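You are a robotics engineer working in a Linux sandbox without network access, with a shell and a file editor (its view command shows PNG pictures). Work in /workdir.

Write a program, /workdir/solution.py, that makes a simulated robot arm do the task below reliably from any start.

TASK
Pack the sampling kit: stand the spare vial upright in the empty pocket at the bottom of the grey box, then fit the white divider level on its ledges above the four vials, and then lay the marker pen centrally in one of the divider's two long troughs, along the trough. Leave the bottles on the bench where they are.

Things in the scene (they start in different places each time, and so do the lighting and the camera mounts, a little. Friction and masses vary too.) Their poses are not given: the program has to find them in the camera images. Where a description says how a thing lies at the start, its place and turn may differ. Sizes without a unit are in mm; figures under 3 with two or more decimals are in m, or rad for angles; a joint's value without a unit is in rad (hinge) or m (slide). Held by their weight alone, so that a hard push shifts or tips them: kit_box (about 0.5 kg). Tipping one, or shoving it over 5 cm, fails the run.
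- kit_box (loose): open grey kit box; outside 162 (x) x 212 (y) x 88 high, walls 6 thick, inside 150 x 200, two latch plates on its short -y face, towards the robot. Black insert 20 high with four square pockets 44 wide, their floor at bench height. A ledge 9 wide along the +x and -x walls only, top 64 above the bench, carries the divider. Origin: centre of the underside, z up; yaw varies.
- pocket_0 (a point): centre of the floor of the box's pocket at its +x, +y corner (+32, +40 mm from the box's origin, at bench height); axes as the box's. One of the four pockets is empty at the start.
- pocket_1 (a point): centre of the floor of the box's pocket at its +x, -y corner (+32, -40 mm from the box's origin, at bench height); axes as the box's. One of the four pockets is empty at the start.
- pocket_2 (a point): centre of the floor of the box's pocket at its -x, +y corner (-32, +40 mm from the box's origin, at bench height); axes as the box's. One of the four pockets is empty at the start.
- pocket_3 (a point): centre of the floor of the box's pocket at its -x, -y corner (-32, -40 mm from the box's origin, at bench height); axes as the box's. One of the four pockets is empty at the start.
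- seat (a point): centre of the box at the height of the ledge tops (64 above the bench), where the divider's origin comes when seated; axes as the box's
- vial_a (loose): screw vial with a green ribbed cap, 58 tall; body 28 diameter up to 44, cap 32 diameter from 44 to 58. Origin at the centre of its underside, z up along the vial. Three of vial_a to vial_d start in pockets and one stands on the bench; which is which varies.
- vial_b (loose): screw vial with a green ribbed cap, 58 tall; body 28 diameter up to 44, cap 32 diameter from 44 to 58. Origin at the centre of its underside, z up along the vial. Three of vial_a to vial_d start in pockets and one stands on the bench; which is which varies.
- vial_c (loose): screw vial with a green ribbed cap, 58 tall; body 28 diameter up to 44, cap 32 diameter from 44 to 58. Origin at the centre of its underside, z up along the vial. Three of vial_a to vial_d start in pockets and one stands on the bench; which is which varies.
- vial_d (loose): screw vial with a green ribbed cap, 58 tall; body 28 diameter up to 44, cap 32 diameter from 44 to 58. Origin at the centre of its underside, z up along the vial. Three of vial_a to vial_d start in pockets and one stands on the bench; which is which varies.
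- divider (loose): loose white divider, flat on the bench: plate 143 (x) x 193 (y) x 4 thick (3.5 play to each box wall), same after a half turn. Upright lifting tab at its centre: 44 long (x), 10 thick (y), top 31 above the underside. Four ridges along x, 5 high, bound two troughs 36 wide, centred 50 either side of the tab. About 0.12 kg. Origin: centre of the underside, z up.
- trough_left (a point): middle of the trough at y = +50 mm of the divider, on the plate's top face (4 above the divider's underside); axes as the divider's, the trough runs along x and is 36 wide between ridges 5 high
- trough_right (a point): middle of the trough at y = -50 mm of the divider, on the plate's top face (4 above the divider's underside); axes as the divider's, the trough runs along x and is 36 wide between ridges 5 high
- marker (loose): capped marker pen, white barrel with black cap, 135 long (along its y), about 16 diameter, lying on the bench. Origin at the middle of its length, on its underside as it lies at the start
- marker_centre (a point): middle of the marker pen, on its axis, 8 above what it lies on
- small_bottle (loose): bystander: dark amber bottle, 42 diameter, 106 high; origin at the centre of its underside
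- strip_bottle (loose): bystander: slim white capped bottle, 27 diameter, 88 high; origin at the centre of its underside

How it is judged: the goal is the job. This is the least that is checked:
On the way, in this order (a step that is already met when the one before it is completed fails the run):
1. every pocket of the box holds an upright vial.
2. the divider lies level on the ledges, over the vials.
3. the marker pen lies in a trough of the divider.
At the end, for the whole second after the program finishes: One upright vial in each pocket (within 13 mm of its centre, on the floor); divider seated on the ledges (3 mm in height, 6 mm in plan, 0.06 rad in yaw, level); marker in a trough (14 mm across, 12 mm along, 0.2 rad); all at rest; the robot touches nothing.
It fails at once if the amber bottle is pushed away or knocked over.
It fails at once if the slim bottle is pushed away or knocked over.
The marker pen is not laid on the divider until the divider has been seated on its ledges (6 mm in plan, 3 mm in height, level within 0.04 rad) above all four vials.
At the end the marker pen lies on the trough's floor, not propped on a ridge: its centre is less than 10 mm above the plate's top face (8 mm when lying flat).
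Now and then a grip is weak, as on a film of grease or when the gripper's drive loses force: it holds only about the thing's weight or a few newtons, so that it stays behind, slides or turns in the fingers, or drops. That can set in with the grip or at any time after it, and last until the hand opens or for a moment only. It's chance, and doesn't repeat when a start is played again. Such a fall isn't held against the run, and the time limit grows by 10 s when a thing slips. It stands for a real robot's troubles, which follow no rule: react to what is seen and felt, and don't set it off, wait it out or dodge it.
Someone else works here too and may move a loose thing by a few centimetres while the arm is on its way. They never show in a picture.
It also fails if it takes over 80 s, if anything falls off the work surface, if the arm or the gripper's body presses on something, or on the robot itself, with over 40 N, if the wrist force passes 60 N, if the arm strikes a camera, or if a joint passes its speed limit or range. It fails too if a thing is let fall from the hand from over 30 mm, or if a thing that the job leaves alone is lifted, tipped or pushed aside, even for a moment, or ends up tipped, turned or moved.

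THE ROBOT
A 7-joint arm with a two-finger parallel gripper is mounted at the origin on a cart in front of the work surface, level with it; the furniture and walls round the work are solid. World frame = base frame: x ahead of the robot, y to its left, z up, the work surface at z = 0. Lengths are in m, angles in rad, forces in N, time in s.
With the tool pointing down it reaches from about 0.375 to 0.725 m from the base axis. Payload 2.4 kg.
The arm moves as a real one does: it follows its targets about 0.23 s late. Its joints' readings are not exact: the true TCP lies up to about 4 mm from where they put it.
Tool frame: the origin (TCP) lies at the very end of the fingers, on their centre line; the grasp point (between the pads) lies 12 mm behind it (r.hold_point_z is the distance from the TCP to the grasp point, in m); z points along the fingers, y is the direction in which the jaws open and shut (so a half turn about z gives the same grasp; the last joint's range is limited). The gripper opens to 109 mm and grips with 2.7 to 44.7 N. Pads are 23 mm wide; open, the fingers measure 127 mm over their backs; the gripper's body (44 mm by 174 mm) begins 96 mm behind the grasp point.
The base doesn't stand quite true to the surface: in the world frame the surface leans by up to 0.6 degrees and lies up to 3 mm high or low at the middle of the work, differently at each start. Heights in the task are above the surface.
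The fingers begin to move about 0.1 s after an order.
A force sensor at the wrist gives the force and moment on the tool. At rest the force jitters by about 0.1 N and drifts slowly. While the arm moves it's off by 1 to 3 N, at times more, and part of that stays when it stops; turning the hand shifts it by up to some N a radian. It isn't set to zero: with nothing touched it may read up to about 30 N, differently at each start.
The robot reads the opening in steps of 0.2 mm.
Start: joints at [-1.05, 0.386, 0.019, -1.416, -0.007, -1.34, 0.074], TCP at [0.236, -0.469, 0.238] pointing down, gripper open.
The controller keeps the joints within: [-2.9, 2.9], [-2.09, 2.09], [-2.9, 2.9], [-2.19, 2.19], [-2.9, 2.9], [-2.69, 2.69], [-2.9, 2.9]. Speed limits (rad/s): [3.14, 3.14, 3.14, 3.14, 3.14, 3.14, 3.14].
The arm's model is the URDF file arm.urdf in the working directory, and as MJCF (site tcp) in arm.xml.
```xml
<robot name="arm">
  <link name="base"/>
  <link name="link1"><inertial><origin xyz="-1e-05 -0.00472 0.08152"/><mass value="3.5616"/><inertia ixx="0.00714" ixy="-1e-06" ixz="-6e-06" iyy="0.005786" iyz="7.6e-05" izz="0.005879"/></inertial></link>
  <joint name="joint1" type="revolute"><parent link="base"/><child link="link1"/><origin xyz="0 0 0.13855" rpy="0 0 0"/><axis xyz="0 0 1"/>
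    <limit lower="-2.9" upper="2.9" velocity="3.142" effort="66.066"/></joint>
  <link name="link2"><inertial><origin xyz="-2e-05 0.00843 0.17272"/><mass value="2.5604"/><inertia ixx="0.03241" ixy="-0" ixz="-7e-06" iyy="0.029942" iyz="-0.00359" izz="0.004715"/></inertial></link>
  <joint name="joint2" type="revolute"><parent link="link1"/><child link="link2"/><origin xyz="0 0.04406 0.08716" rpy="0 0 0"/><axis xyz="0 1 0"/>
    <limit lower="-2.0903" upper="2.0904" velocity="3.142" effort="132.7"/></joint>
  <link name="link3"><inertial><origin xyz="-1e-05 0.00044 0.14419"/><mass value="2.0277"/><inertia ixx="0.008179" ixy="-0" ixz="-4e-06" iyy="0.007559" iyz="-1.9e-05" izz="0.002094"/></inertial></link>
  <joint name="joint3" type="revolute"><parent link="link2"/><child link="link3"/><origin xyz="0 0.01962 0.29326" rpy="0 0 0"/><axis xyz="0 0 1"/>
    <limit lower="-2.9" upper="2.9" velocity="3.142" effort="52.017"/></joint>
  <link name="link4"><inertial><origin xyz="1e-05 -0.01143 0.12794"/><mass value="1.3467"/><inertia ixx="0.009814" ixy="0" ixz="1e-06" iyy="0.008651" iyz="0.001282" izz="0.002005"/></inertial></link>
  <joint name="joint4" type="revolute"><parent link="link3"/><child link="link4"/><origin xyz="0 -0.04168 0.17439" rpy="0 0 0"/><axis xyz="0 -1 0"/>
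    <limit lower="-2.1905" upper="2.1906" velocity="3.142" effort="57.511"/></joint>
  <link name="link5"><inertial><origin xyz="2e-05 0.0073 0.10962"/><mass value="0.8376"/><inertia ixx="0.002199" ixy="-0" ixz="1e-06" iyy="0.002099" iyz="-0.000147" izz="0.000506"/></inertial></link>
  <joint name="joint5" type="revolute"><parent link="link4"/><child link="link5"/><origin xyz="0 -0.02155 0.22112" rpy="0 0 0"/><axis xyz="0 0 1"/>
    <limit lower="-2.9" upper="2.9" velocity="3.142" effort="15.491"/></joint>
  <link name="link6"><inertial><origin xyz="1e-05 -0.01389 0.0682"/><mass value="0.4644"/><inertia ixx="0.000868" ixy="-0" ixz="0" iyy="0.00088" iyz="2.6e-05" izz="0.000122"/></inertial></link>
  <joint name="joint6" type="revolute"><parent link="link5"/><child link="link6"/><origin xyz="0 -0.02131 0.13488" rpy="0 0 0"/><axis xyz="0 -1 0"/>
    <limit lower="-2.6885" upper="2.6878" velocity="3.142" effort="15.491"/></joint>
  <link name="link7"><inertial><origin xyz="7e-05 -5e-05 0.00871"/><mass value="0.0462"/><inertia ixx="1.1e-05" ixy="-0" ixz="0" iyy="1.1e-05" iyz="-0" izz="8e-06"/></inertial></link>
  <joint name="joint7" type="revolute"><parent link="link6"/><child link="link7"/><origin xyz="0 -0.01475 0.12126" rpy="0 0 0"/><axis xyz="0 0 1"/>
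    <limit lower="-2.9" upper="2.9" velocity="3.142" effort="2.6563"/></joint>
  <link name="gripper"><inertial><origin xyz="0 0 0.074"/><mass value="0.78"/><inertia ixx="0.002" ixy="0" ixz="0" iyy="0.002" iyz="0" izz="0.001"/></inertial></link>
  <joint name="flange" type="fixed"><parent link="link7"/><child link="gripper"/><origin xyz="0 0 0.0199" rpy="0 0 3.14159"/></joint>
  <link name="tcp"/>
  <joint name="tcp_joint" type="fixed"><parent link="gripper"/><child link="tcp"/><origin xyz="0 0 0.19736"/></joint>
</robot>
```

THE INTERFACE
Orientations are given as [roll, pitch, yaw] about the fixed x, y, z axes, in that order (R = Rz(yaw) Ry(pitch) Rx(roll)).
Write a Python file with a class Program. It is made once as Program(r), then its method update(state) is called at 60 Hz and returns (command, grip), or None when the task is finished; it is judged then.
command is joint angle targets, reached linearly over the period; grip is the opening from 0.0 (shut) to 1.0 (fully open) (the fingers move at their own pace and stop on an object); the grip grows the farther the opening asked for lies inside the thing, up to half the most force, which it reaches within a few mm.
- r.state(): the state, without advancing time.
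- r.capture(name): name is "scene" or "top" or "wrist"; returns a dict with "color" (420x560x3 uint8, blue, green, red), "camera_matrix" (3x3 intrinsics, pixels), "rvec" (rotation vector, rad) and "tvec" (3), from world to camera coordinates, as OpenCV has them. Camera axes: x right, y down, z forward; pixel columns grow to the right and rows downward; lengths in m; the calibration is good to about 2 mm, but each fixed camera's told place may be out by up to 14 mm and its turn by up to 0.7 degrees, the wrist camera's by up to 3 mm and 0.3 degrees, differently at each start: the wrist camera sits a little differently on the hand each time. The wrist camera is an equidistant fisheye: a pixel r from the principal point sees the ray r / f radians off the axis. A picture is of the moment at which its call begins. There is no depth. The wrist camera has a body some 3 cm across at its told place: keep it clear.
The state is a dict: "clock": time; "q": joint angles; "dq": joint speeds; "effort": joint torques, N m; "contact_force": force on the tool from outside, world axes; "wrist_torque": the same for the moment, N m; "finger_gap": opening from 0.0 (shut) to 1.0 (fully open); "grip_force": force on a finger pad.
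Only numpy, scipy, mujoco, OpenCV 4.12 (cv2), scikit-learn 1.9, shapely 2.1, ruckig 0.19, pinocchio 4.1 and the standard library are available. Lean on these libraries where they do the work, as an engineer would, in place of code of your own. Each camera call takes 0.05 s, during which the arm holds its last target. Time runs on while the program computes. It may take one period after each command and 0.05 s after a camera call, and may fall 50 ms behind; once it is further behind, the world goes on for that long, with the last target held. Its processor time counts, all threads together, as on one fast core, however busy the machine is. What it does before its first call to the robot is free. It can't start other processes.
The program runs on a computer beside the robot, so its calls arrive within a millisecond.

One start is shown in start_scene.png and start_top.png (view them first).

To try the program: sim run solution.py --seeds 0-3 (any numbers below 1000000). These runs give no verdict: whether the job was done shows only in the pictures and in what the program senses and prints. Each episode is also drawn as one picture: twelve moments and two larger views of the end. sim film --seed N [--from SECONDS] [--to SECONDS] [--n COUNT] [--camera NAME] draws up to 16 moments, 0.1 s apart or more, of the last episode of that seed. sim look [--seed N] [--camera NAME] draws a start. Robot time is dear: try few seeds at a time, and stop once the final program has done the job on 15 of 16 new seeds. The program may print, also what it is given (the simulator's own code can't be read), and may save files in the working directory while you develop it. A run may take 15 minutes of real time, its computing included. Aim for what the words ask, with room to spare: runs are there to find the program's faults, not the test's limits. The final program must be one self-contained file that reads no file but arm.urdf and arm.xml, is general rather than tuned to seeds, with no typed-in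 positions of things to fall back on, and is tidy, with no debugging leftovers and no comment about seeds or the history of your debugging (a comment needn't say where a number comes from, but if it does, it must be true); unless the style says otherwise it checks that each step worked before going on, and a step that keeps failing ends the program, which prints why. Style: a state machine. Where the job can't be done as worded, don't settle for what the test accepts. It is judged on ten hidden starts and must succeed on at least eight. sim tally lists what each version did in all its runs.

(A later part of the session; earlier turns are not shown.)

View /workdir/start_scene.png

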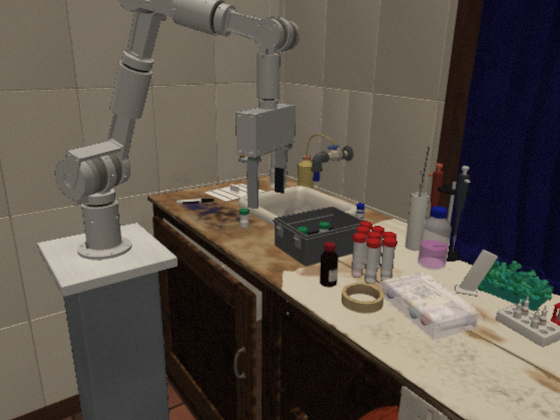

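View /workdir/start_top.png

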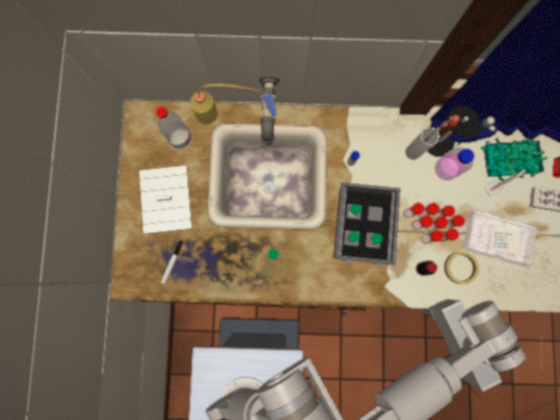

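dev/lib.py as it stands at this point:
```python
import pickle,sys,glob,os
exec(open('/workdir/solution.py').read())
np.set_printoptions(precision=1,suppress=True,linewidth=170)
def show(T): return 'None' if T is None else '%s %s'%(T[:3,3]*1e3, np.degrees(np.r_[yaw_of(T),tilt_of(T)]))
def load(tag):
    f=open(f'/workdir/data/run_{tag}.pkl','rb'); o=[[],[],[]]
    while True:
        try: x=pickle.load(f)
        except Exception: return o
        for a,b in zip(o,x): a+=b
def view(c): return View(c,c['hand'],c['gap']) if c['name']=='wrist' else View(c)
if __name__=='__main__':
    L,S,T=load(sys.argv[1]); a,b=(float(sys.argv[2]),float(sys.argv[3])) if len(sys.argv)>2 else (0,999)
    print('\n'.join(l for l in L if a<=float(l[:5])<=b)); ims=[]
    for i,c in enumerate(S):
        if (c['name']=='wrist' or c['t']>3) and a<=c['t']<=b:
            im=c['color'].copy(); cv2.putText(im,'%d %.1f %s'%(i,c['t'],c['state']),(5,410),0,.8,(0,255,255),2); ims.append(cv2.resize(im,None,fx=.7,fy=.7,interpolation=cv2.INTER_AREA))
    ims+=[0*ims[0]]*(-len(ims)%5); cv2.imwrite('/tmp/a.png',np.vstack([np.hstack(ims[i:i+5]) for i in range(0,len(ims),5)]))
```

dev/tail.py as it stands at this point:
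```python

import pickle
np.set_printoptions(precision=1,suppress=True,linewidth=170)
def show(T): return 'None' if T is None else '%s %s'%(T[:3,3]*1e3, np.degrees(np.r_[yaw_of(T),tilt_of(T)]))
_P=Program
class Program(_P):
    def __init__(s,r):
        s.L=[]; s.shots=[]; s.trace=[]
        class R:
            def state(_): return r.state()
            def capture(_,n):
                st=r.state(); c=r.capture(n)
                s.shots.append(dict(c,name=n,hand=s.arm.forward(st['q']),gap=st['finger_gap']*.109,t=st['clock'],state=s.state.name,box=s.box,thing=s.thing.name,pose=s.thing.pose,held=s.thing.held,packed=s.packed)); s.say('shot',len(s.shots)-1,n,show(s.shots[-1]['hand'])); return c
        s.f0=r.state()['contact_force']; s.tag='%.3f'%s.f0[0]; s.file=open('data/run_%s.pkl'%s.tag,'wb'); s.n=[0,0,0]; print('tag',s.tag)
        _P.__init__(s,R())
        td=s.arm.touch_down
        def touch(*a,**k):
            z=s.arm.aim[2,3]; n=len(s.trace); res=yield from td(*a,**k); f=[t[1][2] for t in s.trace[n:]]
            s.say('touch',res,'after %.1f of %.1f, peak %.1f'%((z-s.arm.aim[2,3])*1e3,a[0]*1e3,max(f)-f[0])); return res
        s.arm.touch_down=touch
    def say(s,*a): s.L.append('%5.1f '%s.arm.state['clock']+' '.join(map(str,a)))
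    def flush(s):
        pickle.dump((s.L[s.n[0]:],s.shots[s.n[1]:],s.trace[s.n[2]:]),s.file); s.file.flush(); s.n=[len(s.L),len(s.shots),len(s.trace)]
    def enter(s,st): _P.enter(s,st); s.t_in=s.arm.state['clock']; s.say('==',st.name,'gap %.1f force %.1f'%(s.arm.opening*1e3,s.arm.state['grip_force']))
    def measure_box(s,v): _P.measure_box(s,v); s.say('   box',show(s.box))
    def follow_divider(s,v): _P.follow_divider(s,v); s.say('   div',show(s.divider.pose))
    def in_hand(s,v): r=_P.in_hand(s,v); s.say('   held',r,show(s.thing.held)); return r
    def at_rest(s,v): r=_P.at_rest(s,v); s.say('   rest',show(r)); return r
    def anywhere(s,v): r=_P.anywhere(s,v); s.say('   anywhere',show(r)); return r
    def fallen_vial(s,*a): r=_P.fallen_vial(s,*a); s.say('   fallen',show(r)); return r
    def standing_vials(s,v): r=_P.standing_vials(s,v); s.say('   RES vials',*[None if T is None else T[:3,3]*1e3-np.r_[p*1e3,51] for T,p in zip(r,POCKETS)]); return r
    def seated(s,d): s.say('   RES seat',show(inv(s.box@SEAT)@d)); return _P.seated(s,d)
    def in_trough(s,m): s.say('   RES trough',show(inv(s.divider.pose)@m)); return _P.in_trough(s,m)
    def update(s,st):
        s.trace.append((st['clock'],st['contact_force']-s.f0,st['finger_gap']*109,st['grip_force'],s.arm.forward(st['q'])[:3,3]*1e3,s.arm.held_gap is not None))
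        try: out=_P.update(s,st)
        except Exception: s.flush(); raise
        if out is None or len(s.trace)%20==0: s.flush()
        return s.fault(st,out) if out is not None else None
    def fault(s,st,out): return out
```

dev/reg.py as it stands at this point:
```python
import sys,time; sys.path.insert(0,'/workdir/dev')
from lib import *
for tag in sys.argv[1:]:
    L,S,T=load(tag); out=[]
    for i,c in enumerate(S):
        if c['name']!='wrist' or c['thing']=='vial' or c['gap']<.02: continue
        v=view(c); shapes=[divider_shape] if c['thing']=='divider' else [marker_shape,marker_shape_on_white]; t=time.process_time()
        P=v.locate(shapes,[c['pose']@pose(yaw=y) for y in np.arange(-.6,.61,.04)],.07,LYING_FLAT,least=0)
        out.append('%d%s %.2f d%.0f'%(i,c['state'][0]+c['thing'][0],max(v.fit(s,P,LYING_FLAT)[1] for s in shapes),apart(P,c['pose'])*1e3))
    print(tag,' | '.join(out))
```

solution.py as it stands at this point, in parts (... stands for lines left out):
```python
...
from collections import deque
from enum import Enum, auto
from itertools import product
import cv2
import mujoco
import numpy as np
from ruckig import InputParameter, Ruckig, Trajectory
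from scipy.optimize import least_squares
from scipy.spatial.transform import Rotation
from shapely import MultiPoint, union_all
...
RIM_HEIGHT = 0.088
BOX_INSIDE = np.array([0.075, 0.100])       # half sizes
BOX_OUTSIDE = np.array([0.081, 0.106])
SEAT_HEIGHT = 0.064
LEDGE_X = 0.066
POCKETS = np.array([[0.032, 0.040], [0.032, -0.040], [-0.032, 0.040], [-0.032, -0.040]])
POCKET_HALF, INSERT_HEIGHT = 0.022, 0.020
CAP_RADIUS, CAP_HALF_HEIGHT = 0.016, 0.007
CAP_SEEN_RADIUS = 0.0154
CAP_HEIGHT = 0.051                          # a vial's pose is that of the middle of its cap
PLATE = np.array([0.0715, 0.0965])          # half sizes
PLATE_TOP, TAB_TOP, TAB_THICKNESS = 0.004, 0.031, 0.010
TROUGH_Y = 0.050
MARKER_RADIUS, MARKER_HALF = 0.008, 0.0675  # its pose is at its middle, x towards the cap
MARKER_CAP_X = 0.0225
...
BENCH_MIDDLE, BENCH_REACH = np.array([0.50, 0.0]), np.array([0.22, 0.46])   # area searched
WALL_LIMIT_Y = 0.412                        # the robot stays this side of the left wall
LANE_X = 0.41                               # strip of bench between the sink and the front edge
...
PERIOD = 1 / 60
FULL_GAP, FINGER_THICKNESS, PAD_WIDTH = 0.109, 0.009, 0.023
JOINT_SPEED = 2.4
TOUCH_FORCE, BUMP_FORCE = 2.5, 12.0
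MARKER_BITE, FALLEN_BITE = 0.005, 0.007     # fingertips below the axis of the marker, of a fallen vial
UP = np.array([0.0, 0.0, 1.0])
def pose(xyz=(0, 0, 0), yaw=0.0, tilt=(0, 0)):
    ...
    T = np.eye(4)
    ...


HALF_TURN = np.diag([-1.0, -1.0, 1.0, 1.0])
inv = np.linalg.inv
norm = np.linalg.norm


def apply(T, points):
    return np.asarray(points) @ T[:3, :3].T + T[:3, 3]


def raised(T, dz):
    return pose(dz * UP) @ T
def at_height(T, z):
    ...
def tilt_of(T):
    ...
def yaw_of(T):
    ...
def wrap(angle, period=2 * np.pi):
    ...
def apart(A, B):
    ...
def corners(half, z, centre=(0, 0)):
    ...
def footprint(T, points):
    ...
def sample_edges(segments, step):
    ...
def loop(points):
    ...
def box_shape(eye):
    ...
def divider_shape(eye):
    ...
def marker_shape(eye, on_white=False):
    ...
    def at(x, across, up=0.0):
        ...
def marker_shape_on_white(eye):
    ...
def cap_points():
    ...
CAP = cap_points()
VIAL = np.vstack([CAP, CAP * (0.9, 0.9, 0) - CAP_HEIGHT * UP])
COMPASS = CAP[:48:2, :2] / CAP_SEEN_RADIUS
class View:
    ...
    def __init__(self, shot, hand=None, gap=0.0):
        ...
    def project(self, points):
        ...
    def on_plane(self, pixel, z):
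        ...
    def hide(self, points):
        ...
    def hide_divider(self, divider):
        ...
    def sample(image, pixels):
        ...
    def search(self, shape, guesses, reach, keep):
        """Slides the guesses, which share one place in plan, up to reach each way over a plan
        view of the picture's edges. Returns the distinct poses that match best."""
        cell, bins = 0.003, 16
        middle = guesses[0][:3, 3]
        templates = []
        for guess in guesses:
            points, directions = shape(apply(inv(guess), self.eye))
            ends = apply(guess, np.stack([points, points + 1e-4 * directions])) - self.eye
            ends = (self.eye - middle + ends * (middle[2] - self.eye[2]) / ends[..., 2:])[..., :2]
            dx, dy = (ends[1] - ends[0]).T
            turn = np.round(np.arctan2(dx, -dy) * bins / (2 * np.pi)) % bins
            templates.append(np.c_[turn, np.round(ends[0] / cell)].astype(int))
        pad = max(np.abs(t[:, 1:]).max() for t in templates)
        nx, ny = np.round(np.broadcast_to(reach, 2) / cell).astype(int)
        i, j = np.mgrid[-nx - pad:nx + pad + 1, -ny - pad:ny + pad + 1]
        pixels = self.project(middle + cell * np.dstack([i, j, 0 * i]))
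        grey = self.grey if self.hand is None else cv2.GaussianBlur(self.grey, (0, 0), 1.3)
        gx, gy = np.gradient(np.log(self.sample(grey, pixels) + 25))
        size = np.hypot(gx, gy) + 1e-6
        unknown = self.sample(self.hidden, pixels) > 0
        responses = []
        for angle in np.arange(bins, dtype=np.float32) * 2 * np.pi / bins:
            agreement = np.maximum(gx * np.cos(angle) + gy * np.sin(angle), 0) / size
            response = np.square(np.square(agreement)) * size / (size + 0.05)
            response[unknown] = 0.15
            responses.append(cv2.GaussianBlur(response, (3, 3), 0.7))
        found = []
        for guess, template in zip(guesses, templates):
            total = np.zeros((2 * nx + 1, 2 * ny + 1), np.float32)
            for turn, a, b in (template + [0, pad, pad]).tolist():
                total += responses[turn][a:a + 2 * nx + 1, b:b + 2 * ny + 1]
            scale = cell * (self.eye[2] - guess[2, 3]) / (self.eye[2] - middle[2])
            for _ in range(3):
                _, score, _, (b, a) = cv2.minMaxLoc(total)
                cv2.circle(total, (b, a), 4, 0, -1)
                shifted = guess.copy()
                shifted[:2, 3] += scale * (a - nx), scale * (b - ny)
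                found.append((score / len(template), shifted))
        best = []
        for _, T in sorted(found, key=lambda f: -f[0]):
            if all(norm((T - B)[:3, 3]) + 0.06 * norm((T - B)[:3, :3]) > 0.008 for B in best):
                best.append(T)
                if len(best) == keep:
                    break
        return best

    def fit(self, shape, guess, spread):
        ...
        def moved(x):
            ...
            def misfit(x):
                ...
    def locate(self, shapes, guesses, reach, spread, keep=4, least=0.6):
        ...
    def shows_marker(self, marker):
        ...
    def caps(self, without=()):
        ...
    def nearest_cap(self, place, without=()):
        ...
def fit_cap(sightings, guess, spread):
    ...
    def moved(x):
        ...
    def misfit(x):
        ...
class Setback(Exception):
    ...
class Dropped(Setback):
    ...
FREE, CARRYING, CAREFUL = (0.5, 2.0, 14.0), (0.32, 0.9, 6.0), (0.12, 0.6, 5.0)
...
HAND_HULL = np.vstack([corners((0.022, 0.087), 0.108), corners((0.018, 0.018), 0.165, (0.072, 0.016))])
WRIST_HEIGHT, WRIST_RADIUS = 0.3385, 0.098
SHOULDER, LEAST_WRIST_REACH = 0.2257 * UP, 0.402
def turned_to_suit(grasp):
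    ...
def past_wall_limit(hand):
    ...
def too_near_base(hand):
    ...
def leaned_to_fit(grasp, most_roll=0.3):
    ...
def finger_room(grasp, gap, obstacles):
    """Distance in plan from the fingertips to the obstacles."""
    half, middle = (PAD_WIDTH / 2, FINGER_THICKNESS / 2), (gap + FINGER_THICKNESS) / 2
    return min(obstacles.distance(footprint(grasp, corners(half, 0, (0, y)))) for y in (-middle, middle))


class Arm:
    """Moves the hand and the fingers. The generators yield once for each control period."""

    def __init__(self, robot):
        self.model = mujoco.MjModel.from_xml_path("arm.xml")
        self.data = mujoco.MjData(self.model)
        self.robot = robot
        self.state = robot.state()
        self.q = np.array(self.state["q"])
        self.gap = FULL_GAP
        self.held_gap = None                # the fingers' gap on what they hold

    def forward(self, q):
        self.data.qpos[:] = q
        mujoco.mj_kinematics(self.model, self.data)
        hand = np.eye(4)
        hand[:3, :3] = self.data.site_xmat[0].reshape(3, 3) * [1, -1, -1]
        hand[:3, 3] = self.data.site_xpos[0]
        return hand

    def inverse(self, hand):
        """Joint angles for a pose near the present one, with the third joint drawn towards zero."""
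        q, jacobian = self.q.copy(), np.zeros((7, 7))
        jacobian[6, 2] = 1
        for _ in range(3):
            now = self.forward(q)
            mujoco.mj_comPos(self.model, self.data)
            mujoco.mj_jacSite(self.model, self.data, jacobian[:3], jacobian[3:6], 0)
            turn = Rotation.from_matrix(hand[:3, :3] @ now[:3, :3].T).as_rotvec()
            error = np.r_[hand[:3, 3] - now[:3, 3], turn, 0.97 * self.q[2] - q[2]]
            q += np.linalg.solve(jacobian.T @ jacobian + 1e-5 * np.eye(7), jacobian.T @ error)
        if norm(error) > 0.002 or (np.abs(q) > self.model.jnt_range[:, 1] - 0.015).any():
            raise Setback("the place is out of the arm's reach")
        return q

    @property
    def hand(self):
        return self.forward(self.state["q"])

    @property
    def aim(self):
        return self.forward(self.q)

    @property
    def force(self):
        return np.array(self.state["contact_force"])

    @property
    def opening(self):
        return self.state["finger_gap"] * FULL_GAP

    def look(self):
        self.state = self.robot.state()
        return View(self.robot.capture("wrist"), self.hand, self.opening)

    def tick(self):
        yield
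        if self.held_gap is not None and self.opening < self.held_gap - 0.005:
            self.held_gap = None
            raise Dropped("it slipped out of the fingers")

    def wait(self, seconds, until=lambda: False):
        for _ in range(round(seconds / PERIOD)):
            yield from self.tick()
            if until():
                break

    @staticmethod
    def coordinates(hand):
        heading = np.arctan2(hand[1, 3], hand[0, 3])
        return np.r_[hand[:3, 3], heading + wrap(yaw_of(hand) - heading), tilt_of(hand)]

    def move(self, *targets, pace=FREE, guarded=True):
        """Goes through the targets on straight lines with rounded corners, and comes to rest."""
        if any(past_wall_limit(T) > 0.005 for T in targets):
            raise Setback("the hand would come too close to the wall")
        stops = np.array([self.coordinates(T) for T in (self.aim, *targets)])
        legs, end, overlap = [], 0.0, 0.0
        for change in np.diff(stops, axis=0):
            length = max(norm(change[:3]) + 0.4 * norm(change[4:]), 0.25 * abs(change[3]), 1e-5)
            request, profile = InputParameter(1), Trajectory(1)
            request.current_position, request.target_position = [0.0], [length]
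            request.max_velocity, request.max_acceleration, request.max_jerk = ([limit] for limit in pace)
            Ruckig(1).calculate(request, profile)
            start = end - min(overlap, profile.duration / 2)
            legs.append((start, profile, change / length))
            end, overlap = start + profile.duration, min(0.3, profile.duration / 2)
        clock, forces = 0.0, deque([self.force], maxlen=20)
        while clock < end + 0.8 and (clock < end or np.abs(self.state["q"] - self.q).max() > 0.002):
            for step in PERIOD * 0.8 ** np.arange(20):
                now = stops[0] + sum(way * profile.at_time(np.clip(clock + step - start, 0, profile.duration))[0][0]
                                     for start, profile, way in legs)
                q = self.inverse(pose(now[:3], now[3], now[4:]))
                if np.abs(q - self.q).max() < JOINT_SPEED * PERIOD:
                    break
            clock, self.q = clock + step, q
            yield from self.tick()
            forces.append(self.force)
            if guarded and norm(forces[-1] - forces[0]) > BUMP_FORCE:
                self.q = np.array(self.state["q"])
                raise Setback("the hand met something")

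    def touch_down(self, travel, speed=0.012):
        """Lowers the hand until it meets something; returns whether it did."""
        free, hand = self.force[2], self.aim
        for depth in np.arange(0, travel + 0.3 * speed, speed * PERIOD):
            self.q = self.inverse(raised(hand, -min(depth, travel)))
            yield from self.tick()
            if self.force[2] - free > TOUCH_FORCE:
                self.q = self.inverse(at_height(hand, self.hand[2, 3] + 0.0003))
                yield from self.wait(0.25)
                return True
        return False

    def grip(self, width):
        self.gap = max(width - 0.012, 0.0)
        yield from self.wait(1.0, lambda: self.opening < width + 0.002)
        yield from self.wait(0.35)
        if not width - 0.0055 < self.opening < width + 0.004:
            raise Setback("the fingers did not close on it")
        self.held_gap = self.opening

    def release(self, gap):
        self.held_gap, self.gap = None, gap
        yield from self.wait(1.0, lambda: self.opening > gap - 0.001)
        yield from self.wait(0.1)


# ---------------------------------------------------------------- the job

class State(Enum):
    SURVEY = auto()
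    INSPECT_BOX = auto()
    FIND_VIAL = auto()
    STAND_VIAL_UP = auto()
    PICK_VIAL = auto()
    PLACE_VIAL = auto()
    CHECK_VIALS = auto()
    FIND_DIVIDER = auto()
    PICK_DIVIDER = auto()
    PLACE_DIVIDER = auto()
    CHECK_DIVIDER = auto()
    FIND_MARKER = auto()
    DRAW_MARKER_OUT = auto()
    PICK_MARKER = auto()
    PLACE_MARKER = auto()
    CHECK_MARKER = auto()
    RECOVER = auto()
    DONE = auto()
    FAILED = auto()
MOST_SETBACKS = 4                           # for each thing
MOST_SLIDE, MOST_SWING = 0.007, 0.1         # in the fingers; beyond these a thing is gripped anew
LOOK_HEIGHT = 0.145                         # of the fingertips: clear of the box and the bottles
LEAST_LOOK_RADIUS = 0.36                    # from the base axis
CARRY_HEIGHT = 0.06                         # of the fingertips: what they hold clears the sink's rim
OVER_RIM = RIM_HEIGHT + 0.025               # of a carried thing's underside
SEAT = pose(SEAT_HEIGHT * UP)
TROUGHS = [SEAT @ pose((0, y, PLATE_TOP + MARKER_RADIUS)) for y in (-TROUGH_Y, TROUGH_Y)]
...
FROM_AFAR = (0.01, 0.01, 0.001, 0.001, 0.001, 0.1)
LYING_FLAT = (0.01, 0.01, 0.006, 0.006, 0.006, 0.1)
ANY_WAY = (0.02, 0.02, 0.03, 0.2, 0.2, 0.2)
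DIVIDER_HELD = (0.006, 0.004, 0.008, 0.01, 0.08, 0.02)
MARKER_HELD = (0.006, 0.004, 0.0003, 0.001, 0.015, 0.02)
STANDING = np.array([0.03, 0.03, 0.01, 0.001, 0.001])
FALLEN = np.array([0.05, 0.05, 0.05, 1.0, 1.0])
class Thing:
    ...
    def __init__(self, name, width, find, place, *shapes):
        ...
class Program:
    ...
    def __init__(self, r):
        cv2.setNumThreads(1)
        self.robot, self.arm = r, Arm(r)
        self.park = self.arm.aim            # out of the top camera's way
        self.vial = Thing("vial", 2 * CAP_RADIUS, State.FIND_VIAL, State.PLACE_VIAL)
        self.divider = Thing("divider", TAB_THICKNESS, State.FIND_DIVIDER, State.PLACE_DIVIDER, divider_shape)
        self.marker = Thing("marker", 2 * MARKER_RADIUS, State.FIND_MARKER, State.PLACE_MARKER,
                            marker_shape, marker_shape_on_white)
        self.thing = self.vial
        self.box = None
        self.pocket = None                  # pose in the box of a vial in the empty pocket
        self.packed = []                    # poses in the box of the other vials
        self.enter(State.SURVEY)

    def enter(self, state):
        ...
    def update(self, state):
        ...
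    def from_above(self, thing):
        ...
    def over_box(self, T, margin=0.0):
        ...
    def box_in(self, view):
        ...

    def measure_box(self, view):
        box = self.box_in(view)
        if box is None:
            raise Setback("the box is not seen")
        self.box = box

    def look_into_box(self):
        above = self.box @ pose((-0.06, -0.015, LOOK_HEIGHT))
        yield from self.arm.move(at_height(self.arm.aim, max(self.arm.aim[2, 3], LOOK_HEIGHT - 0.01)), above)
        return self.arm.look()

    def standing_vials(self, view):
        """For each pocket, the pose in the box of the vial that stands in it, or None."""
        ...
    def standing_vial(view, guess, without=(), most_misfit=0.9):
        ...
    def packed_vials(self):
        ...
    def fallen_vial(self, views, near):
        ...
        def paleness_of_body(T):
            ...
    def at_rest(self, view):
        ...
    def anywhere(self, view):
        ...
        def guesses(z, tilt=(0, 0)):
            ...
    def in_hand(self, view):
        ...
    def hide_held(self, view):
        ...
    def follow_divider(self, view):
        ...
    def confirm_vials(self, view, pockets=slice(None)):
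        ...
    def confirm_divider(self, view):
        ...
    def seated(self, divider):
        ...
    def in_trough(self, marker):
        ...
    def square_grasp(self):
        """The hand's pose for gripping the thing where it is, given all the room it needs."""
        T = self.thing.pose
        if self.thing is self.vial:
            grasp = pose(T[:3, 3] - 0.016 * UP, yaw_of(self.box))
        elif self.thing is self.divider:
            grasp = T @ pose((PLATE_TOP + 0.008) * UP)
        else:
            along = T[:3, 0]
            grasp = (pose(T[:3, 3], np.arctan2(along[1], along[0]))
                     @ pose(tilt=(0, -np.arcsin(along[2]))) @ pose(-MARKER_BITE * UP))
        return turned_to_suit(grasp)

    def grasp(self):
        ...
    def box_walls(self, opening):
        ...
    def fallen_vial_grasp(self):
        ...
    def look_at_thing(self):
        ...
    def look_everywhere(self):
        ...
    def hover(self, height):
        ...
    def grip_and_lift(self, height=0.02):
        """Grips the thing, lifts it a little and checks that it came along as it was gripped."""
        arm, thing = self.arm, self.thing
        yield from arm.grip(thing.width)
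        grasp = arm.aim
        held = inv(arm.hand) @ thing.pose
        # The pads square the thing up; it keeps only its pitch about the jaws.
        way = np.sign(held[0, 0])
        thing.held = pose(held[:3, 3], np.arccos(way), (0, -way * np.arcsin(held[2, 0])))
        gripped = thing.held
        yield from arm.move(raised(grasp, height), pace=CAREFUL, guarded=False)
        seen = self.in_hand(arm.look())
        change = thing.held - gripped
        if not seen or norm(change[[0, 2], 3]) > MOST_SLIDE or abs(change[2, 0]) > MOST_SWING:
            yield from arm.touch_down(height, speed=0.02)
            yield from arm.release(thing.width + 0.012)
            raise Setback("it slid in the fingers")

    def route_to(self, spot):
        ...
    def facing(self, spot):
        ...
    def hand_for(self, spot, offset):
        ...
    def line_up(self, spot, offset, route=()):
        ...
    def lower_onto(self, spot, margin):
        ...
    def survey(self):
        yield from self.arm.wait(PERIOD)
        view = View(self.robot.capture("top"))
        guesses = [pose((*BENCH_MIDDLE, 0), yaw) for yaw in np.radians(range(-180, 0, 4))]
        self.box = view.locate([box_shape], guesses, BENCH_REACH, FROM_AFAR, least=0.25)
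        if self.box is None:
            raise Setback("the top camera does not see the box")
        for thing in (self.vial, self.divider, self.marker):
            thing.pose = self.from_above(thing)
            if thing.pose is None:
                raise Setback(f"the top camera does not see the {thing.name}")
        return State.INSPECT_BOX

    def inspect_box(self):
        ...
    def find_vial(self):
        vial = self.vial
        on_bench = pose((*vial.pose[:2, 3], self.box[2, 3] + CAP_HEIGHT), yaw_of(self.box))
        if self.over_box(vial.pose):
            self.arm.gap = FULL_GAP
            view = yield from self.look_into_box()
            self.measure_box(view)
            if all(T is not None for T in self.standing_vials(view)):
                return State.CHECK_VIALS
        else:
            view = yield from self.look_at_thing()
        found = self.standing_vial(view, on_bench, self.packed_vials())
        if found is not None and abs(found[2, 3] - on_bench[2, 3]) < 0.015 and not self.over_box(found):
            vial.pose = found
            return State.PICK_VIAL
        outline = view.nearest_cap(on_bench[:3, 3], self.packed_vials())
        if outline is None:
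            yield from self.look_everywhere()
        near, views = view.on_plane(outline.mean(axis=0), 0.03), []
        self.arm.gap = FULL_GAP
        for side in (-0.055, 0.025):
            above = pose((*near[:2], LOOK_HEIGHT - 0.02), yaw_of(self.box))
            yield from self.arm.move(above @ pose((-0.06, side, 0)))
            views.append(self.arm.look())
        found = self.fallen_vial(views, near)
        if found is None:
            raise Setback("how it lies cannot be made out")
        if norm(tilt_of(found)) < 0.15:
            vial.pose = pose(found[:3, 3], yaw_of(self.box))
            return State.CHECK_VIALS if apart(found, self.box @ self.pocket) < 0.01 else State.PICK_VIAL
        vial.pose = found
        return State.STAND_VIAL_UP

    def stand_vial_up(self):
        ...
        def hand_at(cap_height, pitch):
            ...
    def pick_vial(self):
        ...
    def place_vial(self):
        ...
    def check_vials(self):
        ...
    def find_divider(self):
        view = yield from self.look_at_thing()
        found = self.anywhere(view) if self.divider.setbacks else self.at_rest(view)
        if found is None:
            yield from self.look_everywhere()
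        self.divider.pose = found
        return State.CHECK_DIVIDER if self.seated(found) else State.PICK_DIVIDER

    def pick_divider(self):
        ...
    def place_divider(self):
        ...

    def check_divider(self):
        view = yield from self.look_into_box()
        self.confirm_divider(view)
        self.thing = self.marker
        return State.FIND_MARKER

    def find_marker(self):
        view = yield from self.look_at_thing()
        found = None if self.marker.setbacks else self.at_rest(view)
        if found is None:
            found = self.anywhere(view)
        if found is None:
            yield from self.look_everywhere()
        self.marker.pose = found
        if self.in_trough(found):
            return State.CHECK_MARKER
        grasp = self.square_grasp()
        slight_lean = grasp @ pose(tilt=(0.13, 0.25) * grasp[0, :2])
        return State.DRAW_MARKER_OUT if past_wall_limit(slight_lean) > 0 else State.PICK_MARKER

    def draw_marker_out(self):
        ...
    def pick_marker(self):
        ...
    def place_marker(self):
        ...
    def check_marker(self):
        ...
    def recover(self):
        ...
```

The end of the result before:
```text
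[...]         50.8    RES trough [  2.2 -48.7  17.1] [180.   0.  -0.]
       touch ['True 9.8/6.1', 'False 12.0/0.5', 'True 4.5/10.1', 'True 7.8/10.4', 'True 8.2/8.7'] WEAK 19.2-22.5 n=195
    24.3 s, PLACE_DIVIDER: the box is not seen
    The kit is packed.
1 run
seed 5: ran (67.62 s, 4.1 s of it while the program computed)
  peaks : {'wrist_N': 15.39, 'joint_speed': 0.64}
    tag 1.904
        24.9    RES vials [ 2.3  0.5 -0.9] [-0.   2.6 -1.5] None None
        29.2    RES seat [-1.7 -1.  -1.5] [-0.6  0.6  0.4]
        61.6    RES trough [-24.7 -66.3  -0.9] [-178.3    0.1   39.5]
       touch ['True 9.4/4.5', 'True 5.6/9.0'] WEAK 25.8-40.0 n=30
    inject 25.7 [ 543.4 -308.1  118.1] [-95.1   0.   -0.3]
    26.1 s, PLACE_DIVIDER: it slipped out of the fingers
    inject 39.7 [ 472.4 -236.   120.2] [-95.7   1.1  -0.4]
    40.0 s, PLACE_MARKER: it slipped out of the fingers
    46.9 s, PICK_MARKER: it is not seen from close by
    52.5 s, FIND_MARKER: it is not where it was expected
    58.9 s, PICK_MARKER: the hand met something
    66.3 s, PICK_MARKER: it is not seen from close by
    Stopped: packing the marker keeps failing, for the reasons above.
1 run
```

```bash
cd /workdir; python3 dev/lib.py 2.284 19 30;  python3 dev/lib.py 1.904 39 68
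```

View /tmp/a.png

```text
 20.0 shot 14 wrist [582.3 283.8  36.2] [-113.2    0.1   -0. ]
 20.0    held True [  0.2  -0.3 -15.3] [-179.8    0.     1. ]
 20.0 == PLACE_DIVIDER gap 10.0 force 17.6
 24.3 shot 15 wrist [ 424.5 -299.1  129.7] [-102.1   -0.9   -0. ]
 24.3    held True [  0.7  -0.2 -18.7] [-179.8   -0.     0.6]
 24.3 == RECOVER gap 9.8 force 22.3
 25.3 == PLACE_DIVIDER gap 9.8 force 22.3
 26.4 shot 16 wrist [ 437.2 -240.9  133.1] [-101.9   -0.5   -0.1]
 26.4    held True [  0.7  -0.2 -18.7] [-179.8   -0.1    0.8]
 26.4    box [ 420.3 -337.7    0.6] [-96.1   0.2  -0.3]
 27.3 shot 17 wrist [ 435.  -198.4  133. ] [-96.3  -0.6  -0.2]
 27.3    held True [  0.8  -0.1 -18.7] [-179.8   -0.1    0.6]
 27.3    box [ 420.4 -337.4    0.9] [-96.1   0.2  -0.3]
 27.3    RES vials None None [3.5 1.5 0.4] [-0.8 -2.7 -2.5]
 28.6 shot 18 wrist [ 428.6 -256.5  132.9] [-96.2  -0.3  -0.3]
 28.6    held True [  0.7  -0.1 -18.8] [-179.8   -0.2    0.7]
 28.6    box [ 420.5 -337.9    0.4] [-96.2   0.2  -0.3]
 28.6    RES vials [ 1.9  0.7 -0.2] [-1.2 -0.6 -1.1] None None
 39.7 INJECT [ 472.4 -236.   120.2] [-95.7   1.1  -0.4]
 40.0 == RECOVER gap 9.0 force 0.0
 41.5 == FIND_MARKER gap 24.0 force 0.0
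 42.3 shot 20 wrist [ 490.6 -280.3  145.1] [-95.8   0.1   0. ]
 42.3    anywhere [ 485.1 -287.4   52. ] [81.5 39.5 -7. ]
 42.3    RES trough [-29.  -58.2  -7.4] [177.1   3.   40. ]
 42.3 == PICK_MARKER gap 108.7 force 0.0
 46.9 shot 21 wrist [ 486.2 -283.3   79.4] [-98.   39.8  -5.6]
 46.9    rest None
 46.9 == RECOVER gap 27.9 force 0.0
 48.2 == FIND_MARKER gap 27.9 force 0.0
 49.7 shot 22 wrist [ 489.9 -254.4  145. ] [-98.1   0.1  -0. ]
 49.7    anywhere None
 52.5 shot 23 top [ 237.6 -466.2  237.8] [-63.1   0.2  -0.1]
 52.5 == RECOVER gap 108.9 force 0.0
 53.0 == FIND_MARKER gap 108.9 force 0.0
 54.5 shot 24 wrist [ 542.9 -294.2  145.2] [-95.1   0.   -0.1]
 54.5    anywhere [ 478.1 -287.6   54.5] [77.7 34.2 -2.9]
 54.5    RES trough [-28.1 -65.1  -4.9] [173.3  -0.5  34.2]
 54.5 == PICK_MARKER gap 108.9 force 0.0
 58.9 == RECOVER gap 27.9 force 5.4
 60.2 == FIND_MARKER gap 27.9 force 0.0
 61.6 shot 25 wrist [ 485.8 -256.   145.1] [-103.9    0.1   -0. ]
 61.6    anywhere [ 476.5 -290.9   58.5] [86.1 39.3 -4.1]
 61.6    RES trough [-24.7 -66.3  -0.9] [-178.3    0.1   39.5]
 61.6 == PICK_MARKER gap 108.9 force 0.0
 66.3 shot 26 wrist [ 477.4 -286.9   85.8] [-93.2  39.4  -2.2]
 66.3    rest None
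 66.3 == FAILED gap 27.9 force 0.0
```

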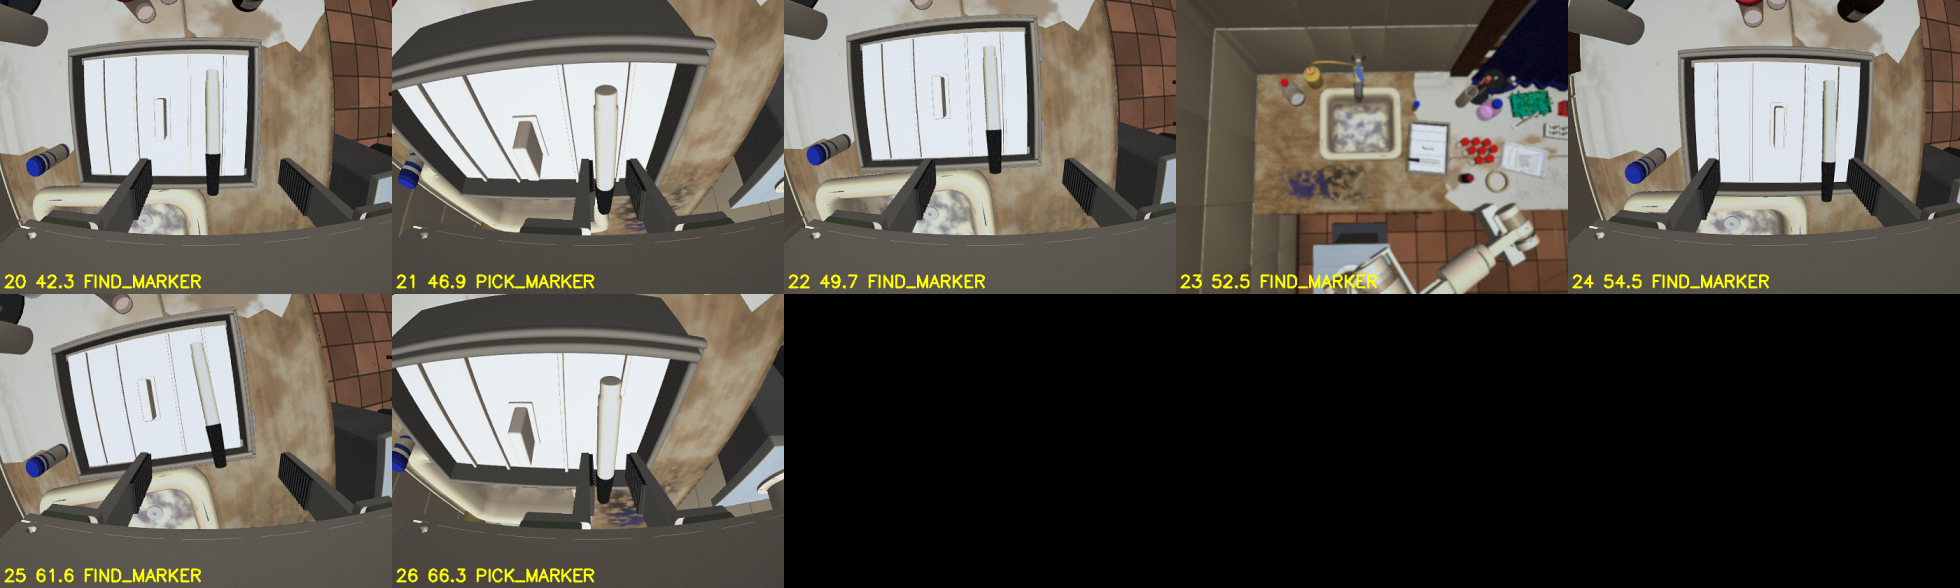

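```bash
cd /workdir; python3 - <<'E'
exec(open('dev/ed.py').read())
a=s.index('    def anywhere('); b=s.index('    def in_hand')
rep(s[a:b],'''    def fallen_divider(self, view):
        """The divider's pose after a fall, level or propped up; None if it is not seen."""
        last = self.divider.pose
        heights, slopes = [0], [(0.01, 0.13)]
        if self.over_box(last, 0.12):
            heights += [SEAT_HEIGHT, RIM_HEIGHT]
            slopes += [(0.078, 0.17), (0.075, 0.35), (0.05, 0.65)]

        def guesses(z, tilt=(0, 0)):
            return [pose((*last[:2, 3], self.box[2, 3] + z), yaw) @ pose(tilt=tilt)
                    for yaw in yaw_of(last) + np.arange(-0.48, 0.49, 0.06)]

        level = [T for z in heights for T in guesses(z)]
        found = view.locate([divider_shape], level, 0.11, LYING_FLAT, keep=8, least=0.88)
        if found is not None:
            return found
        sloping = [T for z, s in slopes for tilt in ((s, 0), (-s, 0), (0, s), (0, -s)) for T in guesses(z, tilt)]
        return view.locate([divider_shape], level + sloping, 0.11, ANY_WAY, keep=12, least=0.65)

    def fallen_marker(self, view):
        """The marker's pose after a fall, or None. One view tells little of so thin a thing's
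        height and slope, so these are taken from what it can rest on: bench, divider and rim."""
        last = self.marker.pose
        bench, plate, rim = self.box[2, 3] + MARKER_RADIUS + np.array([0, SEAT_HEIGHT + PLATE_TOP, RIM_HEIGHT])
        guesses = [pose((*last[:2, 3], z), yaw) for yaw in np.radians(range(0, 360, 5))
                   for z in ((bench, plate, rim) if self.over_box(last, 0.12) else (bench,))]
        found = view.locate(self.marker.shapes, guesses, 0.13, ANY_WAY, keep=12)
        if found is None:
            return None
        pixels = view.project(apply(found, np.outer(np.linspace(-MARKER_HALF, MARKER_HALF, 41), (1, 0, 0))))
        on_bench, on_plate, on_rim = (np.array([view.on_plane(p, z) for p in pixels]) for z in (bench, plate, rim))
        inside = (np.abs(apply(inv(self.box), on_rim)[:, :2]) < BOX_INSIDE).all(axis=1)
        if not inside[20]:
            middle, along = on_bench[20], on_bench[-1] - on_bench[0]
        elif inside[0] == inside[-1]:
            line = on_plate if inside[0] else on_rim
            middle, along = (line[0] + line[-1]) / 2, line[-1] - line[0]
        else:
            low, sign = (0, 1) if inside[0] else (-1, -1)
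            upward = on_rim[inside][-1 - low] - on_plate[low]
            middle, along = on_plate[low] + MARKER_HALF * upward / norm(upward), sign * upward
        return lying(middle, along)

''')
rep('''def apply(T, points):''','''def lying(middle, along):
    """The pose whose x axis points along a direction and whose y axis is level."""
    return pose(middle, np.arctan2(along[1], along[0])) @ pose(tilt=(0, -np.arctan2(along[2], norm(along[:2]))))


def apply(T, points):''')
rep('''            along = T[:3, 0]
            grasp = (pose(T[:3, 3], np.arctan2(along[1], along[0]))
                     @ pose(tilt=(0, -np.arcsin(along[2]))) @ pose(-MARKER_BITE * UP))
''','''            grasp = lying(T[:3, 3], T[:3, 0]) @ pose(-MARKER_BITE * UP)
''')
rep('''        way = np.sign(held[0, 0])
        thing.held = pose(held[:3, 3], np.arccos(way), (0, -way * np.arcsin(held[2, 0])))
        gripped = thing.held
''','''        gripped = thing.held = lying(held[:3, 3], held[:3, 0] * (1, 0, 1))
''')
rep("self.anywhere(view) if self.divider.setbacks","self.fallen_divider(view) if self.divider.setbacks")
rep("found = self.anywhere(view)","found = self.fallen_marker(view)")
rep('''    def find_marker(self):
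        view = yield from self.look_at_thing()
''','''    def find_marker(self):
        view = yield from (self.look_into_box() if self.over_box(self.marker.pose) else self.look_at_thing())
''')
rep('''    def look_into_box(self):
''','''    def look_into_box(self):
''')
t=open('dev/tail.py').read().replace("    def anywhere(s,v): r=_P.anywhere(s,v); s.say('   anywhere',show(r)); return r\n","    def fallen_divider(s,v): r=_P.fallen_divider(s,v); s.say('   anywhere',show(r)); return r\n    def fallen_marker(s,v): r=_P.fallen_marker(s,v); s.say('   anywhere',show(r)); return r\n"); open('dev/tail.py','w').write(t)
E
python3 - <<'E'
import sys,time; sys.path.insert(0,'/workdir/dev')
from lib import *
for tag,ids in (('1.904',(20,22,24,25)),('-0.316',(26,31)),('4.229',(23,24))):
  L,S,T=load(tag)
  for i in ids:
    c=S[i]; P=Program.__new__(Program); P.box=c['box']; P.vial=None; P.thing=P.marker=Thing('m',0,0,0,marker_shape,marker_shape_on_white); P.thing.pose=c['pose']
    t=time.process_time(); m=P.fallen_marker(view(c)); t=time.process_time()-t
    P.thing.pose=m; print(tag,i,show(m),'%.2f'%t, m is not None and (show(P.at_rest(view(c))),[view(c).fit(s,m,LYING_FLAT)[1] for s in P.thing.shapes]))
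L,S,T=load('2.284'); c=S[15]; v=view(c); v.hide_divider(v.hand@c['held']); print(v.fit(box_shape,S[18]['box'],LYING_FLAT)[1]); 
for G in v.search(box_shape,[c['box']@pose(yaw=y) for y in np.arange(-.36,.37,.03)],.07,4): print(show(G),v.fit(box_shape,G,LYING_FLAT)[1])
E
```

```text
1.904 20 None 0.26 False
1.904 22 None 0.26 False
1.904 24 [ 485.5 -302.3   83.8] [84.1  9.2 -1. ] 0.26 ('[ 485.5 -302.6   83.9] [83.9  9.2 -1. ]', [np.float64(0.7941176470588235), np.float64(0.8088235294117647)])
1.904 25 [ 475.9 -306.    83.4] [86.7  8.9 -0.5] 0.26 ('[ 477.1 -303.    85.5] [87.8  8.9 -0.5]', [np.float64(0.6617647058823529), np.float64(0.9117647058823529)])
-0.316 26 [411.3 165.9   7.1] [101.2  -0.    0. ] 0.14 ('[411.  167.4   5.3] [101.3  -0.   -0. ]', [np.float64(0.9705882352941176), np.float64(0.5147058823529411)])
-0.316 31 [ 480.6 -323.3   75.7] [80.8 -0.   0. ] 0.25 ('[ 480.5 -320.8   73.3] [80.8  0.  -0. ]', [np.float64(0.7419354838709677), np.float64(1.0)])
4.229 23 [ 485.2 -322.7   80.2] [79.5 -0.   0. ] 0.26 ('[ 484.6 -322.6   77.1] [79.4  0.  -0. ]', [np.float64(0.7419354838709677), np.float64(1.0)])
4.229 24 [ 485.1 -324.4   79.5] [79.5 -0.   0. ] 0.26 ('[ 485.1 -325.7   83.7] [79.5  0.  -0. ]', [np.float64(0.7647058823529411), np.float64(1.0)])
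0.9263157894736842
[ 426.5 -327.     0.6] [-96.7   0.2  -0.2] 0.3170731707317073
[ 420.5 -327.     0.6] [-93.2   0.2  -0.2] 0.32098765432098764
[ 414.5 -324.     0.6] [-96.7   0.2  -0.2] 0.25925925925925924
[ 438.5 -327.     0.6] [-95.    0.2  -0.2] 0.20388349514563106
```

```bash
cd /workdir; cat > dev/reg2.py <<'E'
import sys,time; sys.path.insert(0,'/workdir/dev')
import lib
from lib import load,show,glob,np
src=open('/workdir/solution.py').read()
data={f[9:-4]:load(f[9:-4])[1] for f in glob.glob('data/run_*')}
for name,reps in (('now',[]),('fine',[("cell, bins = 0.003, 16","cell, bins = (0.003 if self.hand is None else 0.002), 16"),("(0, 0), 1.3)","(0, 0), 0.8)")])):
    s=src
    for a,b in reps: s=s.replace(a,b)
    g={}; exec(s,g); globals().update({k:v for k,v in g.items() if k[0]!='_'})
    view=lambda c: View(c,c['hand'],c['gap']); rng=np.random.default_rng(0); res={}; tt=[]
    for i in (20,22,24,25):
        c=data['1.904'][i]; P=Program.__new__(Program); P.box=c['box']; P.thing=P.marker=Thing('m',0,0,0,marker_shape,marker_shape_on_white); P.thing.pose=c['pose']; t=time.process_time(); print(name,i,show(P.fallen_marker(view(c))),time.process_time()-t)
    for tag,S in data.items():
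        for c,n in zip(S,S[1:]):
            if c['state'] in('INSPECT_BOX','PLACE_VIAL','CHECK_VIALS','PLACE_DIVIDER','CHECK_DIVIDER'):
                v=view(c); true=n['box'] if not(tag=='2.284' and c is S[15]) else S[18]['box']
                if c['state']=='PLACE_DIVIDER': v.hide_divider(v.hand@c['held'])
                if c['state']=='CHECK_DIVIDER': v.hide_divider(true@SEAT)
                if c['state']=='PLACE_VIAL': v.hide(apply(v.hand@c['held'],VIAL))
                r=res.setdefault(c['state'],[[],0,0,0]); r[0].append(v.fit(box_shape,true,LYING_FLAT)[1])
                for k in range(3):
                    P.box=pose((*rng.uniform(-.04,.04,2),0))@true@pose(yaw=rng.uniform(-.2,.2)); t=time.process_time(); b=P.box_in(v); tt.append(time.process_time()-t)
                    r[2 if b is None else 1 if apart(b,true)<.0012 else 3]+=1
    for k,r in res.items(): print(name,k,'share min %.2f med %.2f'%(min(r[0]),np.median(r[0])),'ok/none/wrong',r[1:])
    print(np.mean(tt))
E
OMP_NUM_THREADS=1 python3 dev/reg2.py
```

```text
now 20 None 0.24793244600000008
now 22 None 0.24446803399999995
now 24 [ 485.5 -302.3   83.8] [84.1  9.2 -1. ] 0.24828072499999987
now 25 [ 475.9 -306.    83.4] [86.7  8.9 -0.5] 0.24850899599999998
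now INSPECT_BOX share min 0.83 med 0.86 ok/none/wrong [30, 0, 0]
now PLACE_VIAL share min 0.76 med 0.83 ok/none/wrong [48, 6, 12]
now CHECK_VIALS share min 0.82 med 0.85 ok/none/wrong [30, 0, 0]
now PLACE_DIVIDER share min 0.73 med 0.88 ok/none/wrong [29, 7, 3]
now CHECK_DIVIDER share min 0.71 med 0.78 ok/none/wrong [9, 5, 16]
0.06548275595384617
fine 20 [ 482.7 -319.1   82.6] [83.5  8.1 -0.9] 0.30364686599999935
fine 22 [ 481.8 -322.5   82.3] [83.6  7.9 -0.9] 0.3037229660000005
fine 24 [ 485.5 -302.4   83.7] [84.1  9.2 -1. ] 0.3032354769999994
fine 25 [ 476.9 -307.6   83.3] [87.8  8.9 -0.3] 0.29956516500000063
fine INSPECT_BOX share min 0.83 med 0.86 ok/none/wrong [28, 2, 0]
fine PLACE_VIAL share min 0.76 med 0.83 ok/none/wrong [43, 8, 15]
fine CHECK_VIALS share min 0.82 med 0.85 ok/none/wrong [30, 0, 0]
fine PLACE_DIVIDER share min 0.73 med 0.88 ok/none/wrong [30, 8, 1]
fine CHECK_DIVIDER share min 0.71 med 0.78 ok/none/wrong [13, 4, 13]
0.0765389253025641
```

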